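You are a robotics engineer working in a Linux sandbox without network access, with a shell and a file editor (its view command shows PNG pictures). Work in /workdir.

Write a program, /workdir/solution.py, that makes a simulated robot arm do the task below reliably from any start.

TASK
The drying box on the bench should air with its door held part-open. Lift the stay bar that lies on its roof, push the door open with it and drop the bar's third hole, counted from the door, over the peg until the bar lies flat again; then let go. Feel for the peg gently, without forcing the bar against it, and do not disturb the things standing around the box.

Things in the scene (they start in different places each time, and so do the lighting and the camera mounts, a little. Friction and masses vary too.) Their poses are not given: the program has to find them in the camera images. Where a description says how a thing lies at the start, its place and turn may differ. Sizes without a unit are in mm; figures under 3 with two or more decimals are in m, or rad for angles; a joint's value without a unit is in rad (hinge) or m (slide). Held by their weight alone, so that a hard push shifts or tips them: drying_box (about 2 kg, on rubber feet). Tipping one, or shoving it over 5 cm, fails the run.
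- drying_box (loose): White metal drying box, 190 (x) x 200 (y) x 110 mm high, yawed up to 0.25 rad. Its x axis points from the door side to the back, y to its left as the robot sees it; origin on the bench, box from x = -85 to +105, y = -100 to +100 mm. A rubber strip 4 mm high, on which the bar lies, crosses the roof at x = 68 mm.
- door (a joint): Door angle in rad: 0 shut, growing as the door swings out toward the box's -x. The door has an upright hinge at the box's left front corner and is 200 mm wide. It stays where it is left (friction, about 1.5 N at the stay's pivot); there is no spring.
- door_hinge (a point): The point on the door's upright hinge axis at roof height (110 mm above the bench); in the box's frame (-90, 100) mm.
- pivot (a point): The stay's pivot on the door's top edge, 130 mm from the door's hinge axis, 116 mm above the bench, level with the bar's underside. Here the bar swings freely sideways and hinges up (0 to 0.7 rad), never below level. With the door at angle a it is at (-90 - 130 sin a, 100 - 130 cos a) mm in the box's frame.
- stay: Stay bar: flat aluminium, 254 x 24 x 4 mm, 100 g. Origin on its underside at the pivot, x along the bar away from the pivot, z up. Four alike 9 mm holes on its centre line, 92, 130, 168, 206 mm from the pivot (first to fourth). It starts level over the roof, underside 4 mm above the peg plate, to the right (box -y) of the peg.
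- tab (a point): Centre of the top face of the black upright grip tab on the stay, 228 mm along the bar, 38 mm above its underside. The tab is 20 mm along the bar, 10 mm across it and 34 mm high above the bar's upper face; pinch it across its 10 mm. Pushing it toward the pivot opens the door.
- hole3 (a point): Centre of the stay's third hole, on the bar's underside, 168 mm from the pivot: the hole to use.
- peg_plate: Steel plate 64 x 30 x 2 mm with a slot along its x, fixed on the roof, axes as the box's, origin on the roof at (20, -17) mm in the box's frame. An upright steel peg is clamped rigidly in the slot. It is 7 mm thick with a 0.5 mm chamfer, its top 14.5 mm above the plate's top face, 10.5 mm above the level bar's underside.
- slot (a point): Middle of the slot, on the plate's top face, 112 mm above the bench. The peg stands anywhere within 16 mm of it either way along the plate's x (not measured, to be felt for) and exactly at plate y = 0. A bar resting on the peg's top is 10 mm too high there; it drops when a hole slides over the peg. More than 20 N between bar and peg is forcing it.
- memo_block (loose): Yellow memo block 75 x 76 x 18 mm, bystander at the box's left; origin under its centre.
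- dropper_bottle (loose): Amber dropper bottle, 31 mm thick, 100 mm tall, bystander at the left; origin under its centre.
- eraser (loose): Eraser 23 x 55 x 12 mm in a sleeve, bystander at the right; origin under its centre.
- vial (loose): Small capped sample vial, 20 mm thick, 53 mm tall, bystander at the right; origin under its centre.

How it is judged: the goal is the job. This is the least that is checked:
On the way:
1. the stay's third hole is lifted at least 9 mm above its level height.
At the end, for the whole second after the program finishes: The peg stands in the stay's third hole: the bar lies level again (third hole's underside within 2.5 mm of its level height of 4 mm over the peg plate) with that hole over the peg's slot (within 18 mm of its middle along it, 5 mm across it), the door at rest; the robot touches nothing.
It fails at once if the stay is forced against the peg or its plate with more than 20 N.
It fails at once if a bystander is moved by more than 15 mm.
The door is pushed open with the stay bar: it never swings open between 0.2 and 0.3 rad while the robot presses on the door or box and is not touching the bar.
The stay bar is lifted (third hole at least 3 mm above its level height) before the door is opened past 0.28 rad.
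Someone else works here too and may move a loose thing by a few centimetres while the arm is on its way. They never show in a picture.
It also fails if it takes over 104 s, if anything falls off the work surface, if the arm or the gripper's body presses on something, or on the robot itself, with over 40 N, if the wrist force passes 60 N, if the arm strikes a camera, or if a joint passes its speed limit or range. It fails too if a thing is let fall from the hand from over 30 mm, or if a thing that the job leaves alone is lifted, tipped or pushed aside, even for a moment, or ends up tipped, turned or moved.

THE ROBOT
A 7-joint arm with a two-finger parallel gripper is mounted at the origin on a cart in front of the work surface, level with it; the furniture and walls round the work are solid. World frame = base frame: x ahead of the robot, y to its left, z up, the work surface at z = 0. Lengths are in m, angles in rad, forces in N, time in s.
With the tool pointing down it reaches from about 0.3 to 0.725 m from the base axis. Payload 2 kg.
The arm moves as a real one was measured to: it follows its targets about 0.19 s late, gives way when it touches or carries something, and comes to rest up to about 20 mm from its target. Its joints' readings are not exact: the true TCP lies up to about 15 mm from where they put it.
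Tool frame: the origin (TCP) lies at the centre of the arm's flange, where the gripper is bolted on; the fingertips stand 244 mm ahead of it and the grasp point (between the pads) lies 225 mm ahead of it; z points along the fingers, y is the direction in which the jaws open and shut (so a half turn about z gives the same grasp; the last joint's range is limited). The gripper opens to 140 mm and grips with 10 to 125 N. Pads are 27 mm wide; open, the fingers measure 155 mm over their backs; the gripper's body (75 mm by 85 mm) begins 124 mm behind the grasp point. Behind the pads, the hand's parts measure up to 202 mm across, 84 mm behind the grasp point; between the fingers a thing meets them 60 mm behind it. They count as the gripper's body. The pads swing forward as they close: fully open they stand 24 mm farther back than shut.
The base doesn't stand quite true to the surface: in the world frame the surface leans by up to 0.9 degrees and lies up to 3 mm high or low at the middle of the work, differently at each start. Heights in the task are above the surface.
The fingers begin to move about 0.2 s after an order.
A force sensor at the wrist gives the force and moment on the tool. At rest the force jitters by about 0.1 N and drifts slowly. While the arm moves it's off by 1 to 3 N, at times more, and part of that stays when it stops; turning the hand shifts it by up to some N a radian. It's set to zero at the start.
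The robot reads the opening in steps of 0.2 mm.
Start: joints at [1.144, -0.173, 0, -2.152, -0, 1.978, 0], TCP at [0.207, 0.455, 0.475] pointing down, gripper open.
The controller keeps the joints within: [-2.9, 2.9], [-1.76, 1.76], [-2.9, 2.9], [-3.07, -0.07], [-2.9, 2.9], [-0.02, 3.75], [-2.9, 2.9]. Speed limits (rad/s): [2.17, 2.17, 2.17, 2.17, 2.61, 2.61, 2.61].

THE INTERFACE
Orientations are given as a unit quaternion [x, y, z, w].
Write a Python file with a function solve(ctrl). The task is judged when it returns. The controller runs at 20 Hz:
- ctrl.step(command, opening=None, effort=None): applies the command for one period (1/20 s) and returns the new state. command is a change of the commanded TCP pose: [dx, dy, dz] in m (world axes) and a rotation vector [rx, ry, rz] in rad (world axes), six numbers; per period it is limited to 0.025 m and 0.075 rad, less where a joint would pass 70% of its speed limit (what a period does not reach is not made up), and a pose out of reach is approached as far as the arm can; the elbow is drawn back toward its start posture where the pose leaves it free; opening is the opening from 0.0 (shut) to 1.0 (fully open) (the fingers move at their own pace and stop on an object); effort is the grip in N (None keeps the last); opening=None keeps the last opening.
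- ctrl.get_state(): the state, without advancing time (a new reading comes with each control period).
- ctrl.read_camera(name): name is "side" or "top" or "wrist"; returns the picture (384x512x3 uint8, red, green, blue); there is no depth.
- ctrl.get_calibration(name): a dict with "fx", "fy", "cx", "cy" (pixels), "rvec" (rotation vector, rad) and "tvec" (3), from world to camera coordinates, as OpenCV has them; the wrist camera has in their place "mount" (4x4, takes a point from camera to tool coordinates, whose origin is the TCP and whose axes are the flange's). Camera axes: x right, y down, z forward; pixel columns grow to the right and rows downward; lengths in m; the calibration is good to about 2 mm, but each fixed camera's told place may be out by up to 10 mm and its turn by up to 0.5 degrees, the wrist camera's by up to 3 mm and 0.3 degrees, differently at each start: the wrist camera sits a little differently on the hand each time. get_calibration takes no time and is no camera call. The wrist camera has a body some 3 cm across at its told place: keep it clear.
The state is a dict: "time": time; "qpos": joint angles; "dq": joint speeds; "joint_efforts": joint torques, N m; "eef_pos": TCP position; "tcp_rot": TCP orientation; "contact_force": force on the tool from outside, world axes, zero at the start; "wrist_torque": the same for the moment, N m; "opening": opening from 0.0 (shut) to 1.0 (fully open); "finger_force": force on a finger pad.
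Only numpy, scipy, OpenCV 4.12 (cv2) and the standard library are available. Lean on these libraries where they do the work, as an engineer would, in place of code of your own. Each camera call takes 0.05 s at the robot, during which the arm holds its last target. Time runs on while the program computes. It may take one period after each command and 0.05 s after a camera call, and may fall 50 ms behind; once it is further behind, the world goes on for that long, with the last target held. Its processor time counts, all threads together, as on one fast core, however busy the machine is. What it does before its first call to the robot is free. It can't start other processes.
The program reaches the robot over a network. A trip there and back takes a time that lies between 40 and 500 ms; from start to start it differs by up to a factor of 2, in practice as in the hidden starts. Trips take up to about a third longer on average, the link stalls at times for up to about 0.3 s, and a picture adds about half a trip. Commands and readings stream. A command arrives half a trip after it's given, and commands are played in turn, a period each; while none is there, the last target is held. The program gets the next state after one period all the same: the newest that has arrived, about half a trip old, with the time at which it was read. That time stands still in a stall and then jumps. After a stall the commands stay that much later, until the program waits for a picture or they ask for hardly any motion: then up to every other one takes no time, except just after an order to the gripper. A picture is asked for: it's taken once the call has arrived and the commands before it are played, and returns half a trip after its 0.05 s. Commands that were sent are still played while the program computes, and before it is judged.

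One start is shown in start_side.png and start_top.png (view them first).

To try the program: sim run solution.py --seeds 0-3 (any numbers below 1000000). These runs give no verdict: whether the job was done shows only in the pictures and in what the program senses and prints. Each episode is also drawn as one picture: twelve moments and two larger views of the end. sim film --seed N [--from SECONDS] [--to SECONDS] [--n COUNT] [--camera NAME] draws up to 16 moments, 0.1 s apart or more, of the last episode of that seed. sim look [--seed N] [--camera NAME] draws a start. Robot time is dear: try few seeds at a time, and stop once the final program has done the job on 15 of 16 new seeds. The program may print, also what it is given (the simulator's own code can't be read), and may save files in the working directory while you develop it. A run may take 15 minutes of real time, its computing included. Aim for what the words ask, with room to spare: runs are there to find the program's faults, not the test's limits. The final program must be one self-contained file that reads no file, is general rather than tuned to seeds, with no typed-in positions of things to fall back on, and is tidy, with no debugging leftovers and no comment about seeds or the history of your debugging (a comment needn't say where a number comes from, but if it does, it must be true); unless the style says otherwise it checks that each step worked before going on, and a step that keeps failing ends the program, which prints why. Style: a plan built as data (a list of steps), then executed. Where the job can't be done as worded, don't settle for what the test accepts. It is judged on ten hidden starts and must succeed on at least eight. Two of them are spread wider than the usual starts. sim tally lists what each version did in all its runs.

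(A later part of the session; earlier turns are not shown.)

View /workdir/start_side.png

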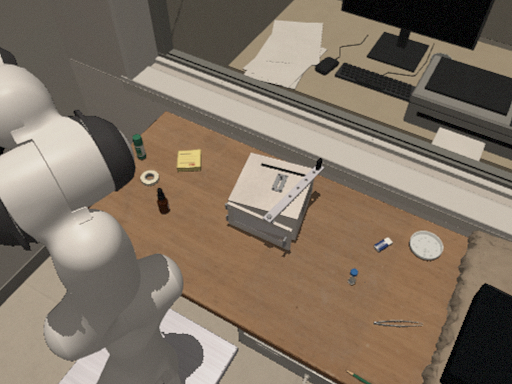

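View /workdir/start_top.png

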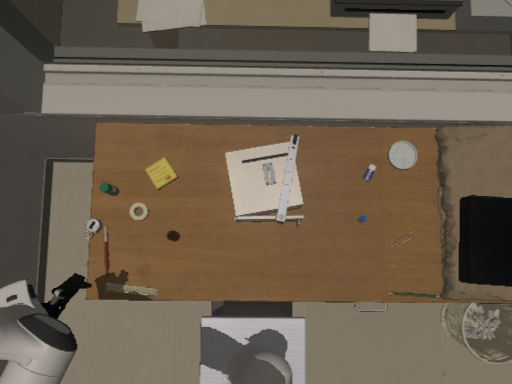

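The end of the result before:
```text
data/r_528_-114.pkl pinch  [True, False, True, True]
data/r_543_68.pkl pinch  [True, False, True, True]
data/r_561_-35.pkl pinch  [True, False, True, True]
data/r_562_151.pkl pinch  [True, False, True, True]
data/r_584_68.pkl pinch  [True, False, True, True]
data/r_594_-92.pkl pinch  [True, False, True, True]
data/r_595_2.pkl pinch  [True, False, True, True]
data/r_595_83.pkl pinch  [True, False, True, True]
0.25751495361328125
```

```bash
cd /workdir; sim run solution.py --seeds 2; cat solution.py > forced.py; cat >> forced.py <<'E'

_f=Job.feel_for_hole; _n=[0]
def _forced(job,**k):
    _n[0]+=1
    if _n[0]==1: print('forcing',job.hole()*1e3); raise LostTrack('forced for the test')
    _f(job,**k)
PLAN=[s._replace(action=_forced) if s.action is _f else s for s in PLAN]
E
cat dbg_tail.py >> forced.py; sim run forced.py --seeds 15 | cut -c1-170
```

```text
seed 2: ran (65.64 s, 0.85 s of it while the program computed)
  peaks (forces smoothed over 0.04 s; joint_speed as a share of its limit): {'wrist_N': 4.4, 'joint_speed': 0.2}; upsets: ['drying_box was moved 19 mm at 24.8 s']
  printed:
    27.5 s: 'swing over the slot' failed: the box is not where it was
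    third hole 2.1 mm along the slot, -0.1 across, -0.6 up
    Done after 64.1 s
seed 2 drawn, picture: /workdir/pics/film_20_2.png
1 run
seed 15: ran (76.06 s, 0.65 s of it while the program computed)
  peaks (forces smoothed over 0.04 s; joint_speed as a share of its limit): {'wrist_N': 4.06, 'joint_speed': 0.2}
  printed:
      0.0 free the hand            miss [0. 0. 0.] maxload [0. 0. 0.] hole  pinch [  0.   0. 231.]
         fit dbox [ -3.    1.    8.2  -3.7  -8.3 -10.2] dj [0. 0. 0.] [10 10  9 10  6]
         fit dbox [-0.1  0.   0.  -3.1 -5.6  0.8] dj [-5.8 -7.8  0. ] [10 10 10 10  8  7  6 10]
         fit dbox [-0.1  0.   0.  -3.1 -5.6  0.8] dj [-50.8  -7.7   0. ] [10 10 10 10  8  7  6 10]
      5.9 survey                   miss [-1.3  2.6  4.1] maxload [0.8 1.2 0.5] hole [ 44.4 -61.5   0. ] pinch [  0.   0. 231.]
         fit dbox [-1.8 -0.6 -2.6 -7.3  0.5  1.4] dj [-1.9  0.2  0. ] [10 10 10 10  8  8  9 10]
     11.5 hover over the tab       miss [-0.   0.6 -2. ] maxload [0.5 0.9 0.8] hole [ 44.7 -61.5   0. ] pinch [  0.   0. 231.]
     16.9 straddle the tab         miss [-0.7  0.3  0.3] maxload [0.3 0.5 0.6] hole [ 44.4 -61.5   0. ] pinch [  0.   0. 231.]
     18.8 pinch the tab            miss [-1.4 -0.7  0.2] maxload [0.4 0.5 0.1] hole [ 44.2 -63.7  -0. ] pinch [ -1.3   2.9 230.8]
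     20.9 lift the bar             miss [0.1 1.8 1.9] maxload [1.6 0.8 0.7] hole [ 42.9 -64.5  21.5] pinch [ -1.3   2.9 230.8]
     24.1 push the door open       miss [-4.2  3.9 -0.7] maxload [2.4 1.2 1. ] hole [  8.3 -59.   23.5] pinch [ -1.3   2.9 230.8]
     28.0 swing over the slot      miss [ 0.2 -0.2 -0.2] maxload [0.6 1.  0.5] hole [ 9.9 -1.3 21.4] pinch [ -1.5   3.9 231. ]
         fit dbox [-0.1 -0.3 -0.5  2.5 -3.   0.4] dj [-0.7  2.   0.9] [10 10 10  0  8  8  9]
     33.9 rest the bar on the peg  miss [ 1.7  0.1 -1.6] maxload [2.4 0.6 3.2] hole [ 5.4  0.  11.6] pinch [ -1.7   3.9 231.1]
    forcing [ 5.4  0.  11.6]
     33.9 feel for the hole        miss [ 1.7  0.1 -1.6] maxload [0. 0. 0.] hole [ 5.4  0.  11.6] pinch [ -1.7   3.9 231.1]
    33.9 s: 'feel for the hole' failed: forced for the test
     38.9 free the hand            miss [ 3.3 -1.3  1.7] maxload [0.6 0.6 3.9] hole [ 5.4 -0.1 11.6] pinch [  0.   0. 231.]
         fit dbox [ 0.6 -2.4  1.   0.5 -3.  -3.5] dj [-1.1  2.2 -1.6] [10 10 10  1 10  8  9 10]
     41.4 survey                   miss [ 5.7 -5.2  0.2] maxload [0.6 0.5 1.3] hole [ 5.5  0.3 11.3] pinch [  0.   0. 231.]
         fit dbox [-0.2  1.  -0.6 -1.7  0.8  1.5] dj [ 1.2 -0.8  0.5] [10 10 10  0  9  9  9 10]
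     45.4 hover over the tab       miss [ 1.2 -0.9 -0.3] maxload [0.3 0.3 0.7] hole [ 5.4  0.2 11.4] pinch [  0.   0. 231.]
     50.5 straddle the tab         miss [-0.  -0.5 -0.1] maxload [0.4 0.4 0.3] hole [ 5.3  0.1 11.6] pinch [  0.   0. 231.]
     52.2 pinch the tab            miss [-0.1 -0.5 -0.1] maxload [0.4 0.6 0.5] hole [ 5.6 -2.6 11.6] pinch [ -0.4   3.1 231.2]
     54.0 lift the bar             miss [-0.7 -1.1  1.3] maxload [0.7 1.2 1.1] hole [ 4.5 -1.6 22. ] pinch [ -0.4   3.1 231.2]
     56.0 push the door open       miss [ 3.9 -3.   3.1] maxload [1.7 0.7 0.3] hole [ 6.3 -2.4 20.8] pinch [ -0.4   3.1 231.2]
     58.1 swing over the slot      miss [-0.2  0.5  1.2] maxload [0.4 0.3 0.6] hole [11.  -0.8 21.8] pinch [ -0.6   3.6 231.3]
         fit dbox [-0.2 -0.3 -0.4  0.3  0.5  0.5] dj [-1.6  1.2  1.4] [10 10 10  0  9  8  9]
     65.8 rest the bar on the peg  miss [ 2.3 -0.1 -1.6] maxload [3.4 0.6 4.8] hole [ 4.8  0.  11. ] pinch [ -0.6   3.7 231.4]
     67.9 feel for the hole        miss [-0.4 -0.2 -0.2] maxload [3.5 0.7 4.8] hole [0.5 0.2 8.6] pinch [ -0.6   3.7 231.4]
     70.7 seat the bar             miss [ 1.3 -0.8  0.4] maxload [4.8 1.1 2.1] hole [ 0.7  0.6 -0.1] pinch [ -0.6   3.7 231.4]
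         fit dbox [ 0.2 -1.6  0.2 -2.5  0.6 -1.7] dj [-1.9 -1.6  1.2] [10 10 10  0  8  8  8 10]
     74.3 look at the result       miss [ 4.1 -0.6  0.1] maxload [0.1 0.1 0.2] hole [0.9 0.2 0.1] pinch [  0.   0. 231.]
    third hole 0.9 mm along the slot, 0.2 across, 0.1 up
    Done after 74.3 s
    peg 0.0021999999999998826 0.9875492780981713 box [561.9 -35.    6.6]
    data/r_561_-34.pkl
seed 15 drawn, picture: /workdir/pics/film_21_15.png
1 run
```

```bash
cd /workdir; md5sum solution.py; sim run solution.py --seeds 200-207 | tee runA.txt | grep -v drawn
```

```text
d9269a61009a6249e74744bc83643984  solution.py
seed 200: ran (42.33 s, 0.48 s of it while the program computed)
  peaks (forces smoothed over 0.04 s; joint_speed as a share of its limit): {'wrist_N': 3.49, 'joint_speed': 0.19}
  printed:
    third hole 1.9 mm along the slot, 0.0 across, 0.0 up
    Done after 40.8 s
seed 201: ran (41.18 s, 0.57 s of it while the program computed)
  peaks (forces smoothed over 0.04 s; joint_speed as a share of its limit): {'wrist_N': 3.61, 'joint_speed': 0.18}
  printed:
    third hole 4.5 mm along the slot, 0.0 across, 0.8 up
    Done after 39.6 s
seed 202: ran (41.81 s, 0.63 s of it while the program computed)
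  peaks (forces smoothed over 0.04 s; joint_speed as a share of its limit): {'wrist_N': 2.93, 'joint_speed': 0.2}
  printed:
    third hole -5.5 mm along the slot, -0.6 across, -0.3 up
    Done after 40.3 s
seed 203: ran (68.53 s, 1.06 s of it while the program computed)
  peaks (forces smoothed over 0.04 s; joint_speed as a share of its limit): {'wrist_N': 3.5, 'joint_speed': 0.2}; upsets: ['drying_box was moved 23 mm at 27.6 s']
  printed:
    29.2 s: 'swing over the slot' failed: the fingers are 0 mm apart, not on the tab
    third hole -7.1 mm along the slot, 0.1 across, -0.9 up
    Done after 66.9 s
seed 204: ran (57.73 s, 0.59 s of it while the program computed)
  peaks (forces smoothed over 0.04 s; joint_speed as a share of its limit): {'wrist_N': 5.08, 'joint_speed': 0.18}
  printed:
    third hole -17.0 mm along the slot, 0.1 across, -0.5 up
    Done after 56.0 s
seed 205: ran (59.31 s, 1.0 s of it while the program computed)
  peaks (forces smoothed over 0.04 s; joint_speed as a share of its limit): {'wrist_N': 3.66, 'joint_speed': 0.25}; upsets: ['drying_box was moved 21 mm at 12.8 s']
  printed:
    16.6 s: 'straddle the tab' failed: the fingers stand 21 mm off the tab
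    third hole -1.8 mm along the slot, -0.6 across, -0.0 up
    Done after 57.8 s
seed 206: ran (63.51 s, 0.84 s of it while the program computed)
  peaks (forces smoothed over 0.04 s; joint_speed as a share of its limit): {'wrist_N': 2.65, 'joint_speed': 0.25}; upsets: ['drying_box was moved 22 mm at 27.4 s']
  printed:
    29.5 s: 'rest the bar on the peg' failed: the fingers are 0 mm apart, not on the tab
    third hole 13.5 mm along the slot, -0.2 across, 0.3 up
    Done after 61.9 s
seed 207: ran (45.75 s, 0.82 s of it while the program computed)
  peaks (forces smoothed over 0.04 s; joint_speed as a share of its limit): {'wrist_N': 4.76, 'joint_speed': 0.31}; upsets: ['drying_box was moved 16 mm at 2.9 s']
  printed:
    third hole 8.5 mm along the slot, 0.2 across, 1.0 up
    Done after 44.2 s
8 run
```

```bash
cd /workdir; sim run solution.py --seeds 208-215 | tee runB.txt | grep -v drawn; python3 - <<'E'
import cv2,re,numpy as np
o=[]
for s,p in re.findall(r'seed (\d+) drawn, picture: (\S+)',open('runA.txt').read()+open('runB.txt').read()):
    im=cv2.imread(p)[675:,:600]; t=cv2.resize(im[15:285,255:385],None,fx=1.9,fy=1.9,interpolation=cv2.INTER_CUBIC)
    cv2.putText(t,s,(3,20),0,.7,(0,0,255),2); o.append(t)
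cv2.imwrite('m.png',np.vstack([np.hstack(o[:8]),np.hstack(o[8:])]))
E
md5sum solution.py; sim tally | tail -5
```

View /workdir/m.png

```text
seed 208: ran (42.82 s, 0.35 s of it while the program computed)
  peaks (forces smoothed over 0.04 s; joint_speed as a share of its limit): {'wrist_N': 1.9, 'joint_speed': 0.22}
  printed:
    third hole 12.7 mm along the slot, 0.3 across, 0.0 up
    Done after 41.1 s
seed 209: ran (42.5 s, 0.41 s of it while the program computed)
  peaks (forces smoothed over 0.04 s; joint_speed as a share of its limit): {'wrist_N': 3.89, 'joint_speed': 0.18}
  printed:
    third hole -12.9 mm along the slot, 0.3 across, -0.9 up
    Done after 40.9 s
seed 210: ran (62.58 s, 0.92 s of it while the program computed)
  peaks (forces smoothed over 0.04 s; joint_speed as a share of its limit): {'wrist_N': 5.01, 'joint_speed': 0.26}; upsets: ['drying_box was moved 23 mm at 13.7 s']
  printed:
    17.1 s: 'straddle the tab' failed: the fingers stand 23 mm off the tab
    third hole -17.1 mm along the slot, -0.1 across, 0.4 up
    Done after 60.9 s
seed 211: ran (58.48 s, 0.75 s of it while the program computed)
  peaks (forces smoothed over 0.04 s; joint_speed as a share of its limit): {'wrist_N': 2.57, 'joint_speed': 0.2}; upsets: ['drying_box was moved 22 mm at 13.1 s']
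  printed:
    16.8 s: 'straddle the tab' failed: the fingers stand 22 mm off the tab
    third hole -4.7 mm along the slot, -0.2 across, -0.4 up
    Done after 56.9 s
seed 212: ran (44.81 s, 0.57 s of it while the program computed)
  peaks (forces smoothed over 0.04 s; joint_speed as a share of its limit): {'wrist_N': 3.25, 'joint_speed': 0.28}
  printed:
    third hole -11.6 mm along the slot, 0.2 across, -0.5 up
    Done after 43.2 s
seed 213: ran (44.78 s, 0.39 s of it while the program computed)
  peaks (forces smoothed over 0.04 s; joint_speed as a share of its limit): {'wrist_N': 2.47, 'joint_speed': 0.19}
  printed:
    third hole -3.3 mm along the slot, -0.1 across, 0.1 up
    Done after 43.1 s
seed 214: ran (43.23 s, 0.82 s of it while the program computed)
  peaks (forces smoothed over 0.04 s; joint_speed as a share of its limit): {'wrist_N': 4.2, 'joint_speed': 0.2}; upsets: ['drying_box was moved 24 mm at 8.2 s']
  printed:
    11.5 s: 'check the aim' failed: the tab lies 24 mm from where it was expected
    third hole -2.4 mm along the slot, 0.1 across, 0.6 up
    Done after 41.7 s
seed 215: ran (48.48 s, 0.82 s of it while the program computed)
  peaks (forces smoothed over 0.04 s; joint_speed as a share of its limit): {'wrist_N': 2.34, 'joint_speed': 0.27}; upsets: ['drying_box was moved 25 mm at 9.0 s']
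  printed:
    13.5 s: 'check the aim' failed: the tab lies 23 mm from where it was expected
    third hole 1.5 mm along the slot, -0.8 across, 0.8 up
    Done after 46.8 s
8 run
d9269a61009a6249e74744bc83643984  solution.py
version 5, dbg.py: 2 runs, on seeds 5,15; peak wrist force 5 N, highest fall 0 mm, largest shift of a thing to be left alone 0 mm
version 6, dbg.py: 6 runs, on seeds 1,6,11,14,23-24; peak wrist force 7 N, highest fall 0 mm, largest shift of a thing to be left alone 0 mm
version 7, solution.py: 4 runs, on seeds 2,12,100-101; peak wrist force 4 N, highest fall 0 mm, largest shift of a thing to be left alone 0 mm
version 8, solution.py as it stands: 17 runs, on seeds 2,200-215; peak wrist force 5 N, highest fall 0 mm, largest shift of a thing to be left alone 0 mm
version 9, forced.py: 1 runs, on seeds 15; peak wrist force 4 N, highest fall 0 mm, largest shift of a thing to be left alone 0 mm
```

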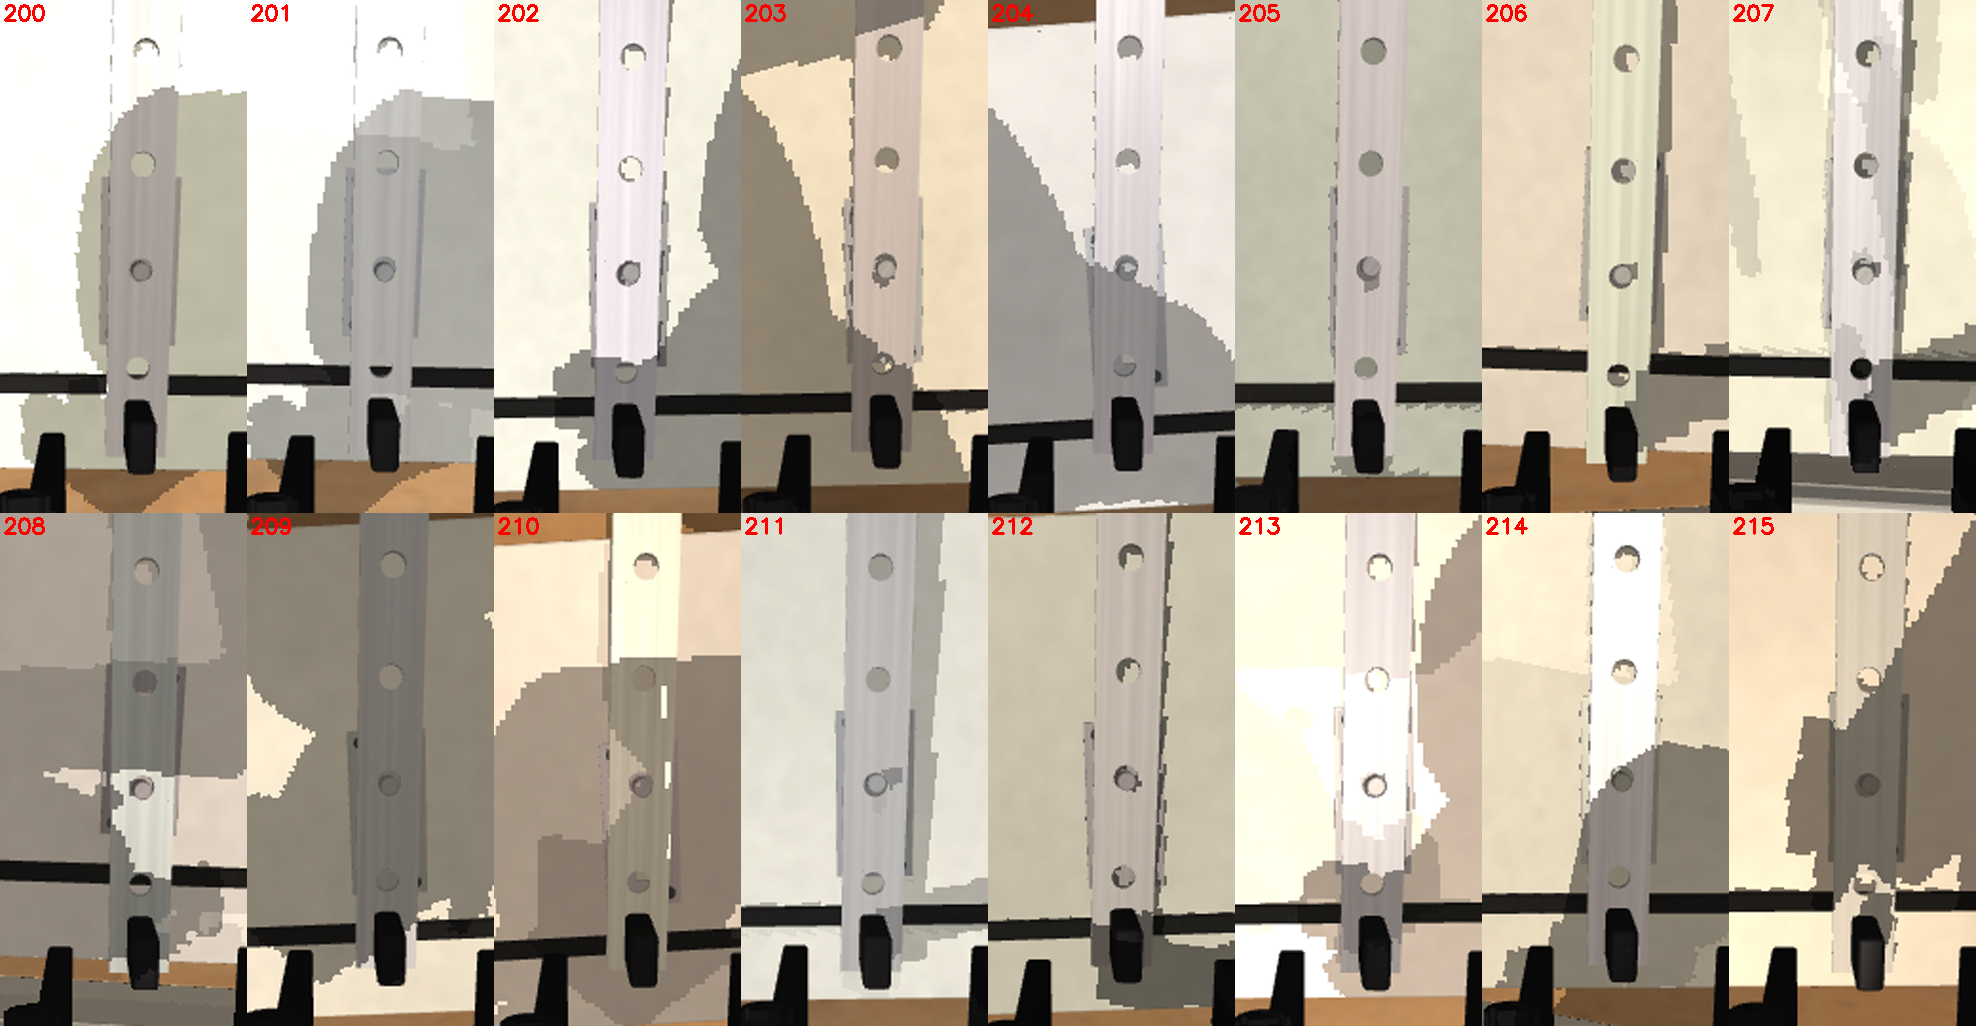

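```bash
cd /workdir; rm -rf data tops __pycache__ t[0-9]*.py e0.py e1.py coarse.py kin.py vis.py va.py arm.py fake.py show.py dbg.py dbg_tail.py forced.py m.png m2.png runA.txt runB.txt; ls; md5sum solution.py; grep -n -i "seed\|debug\|open(" solution.py; wc -l solution.py
```

```text
pics
solution.py
start_side.png
start_top.png
d9269a61009a6249e74744bc83643984  solution.py
839 solution.py
```

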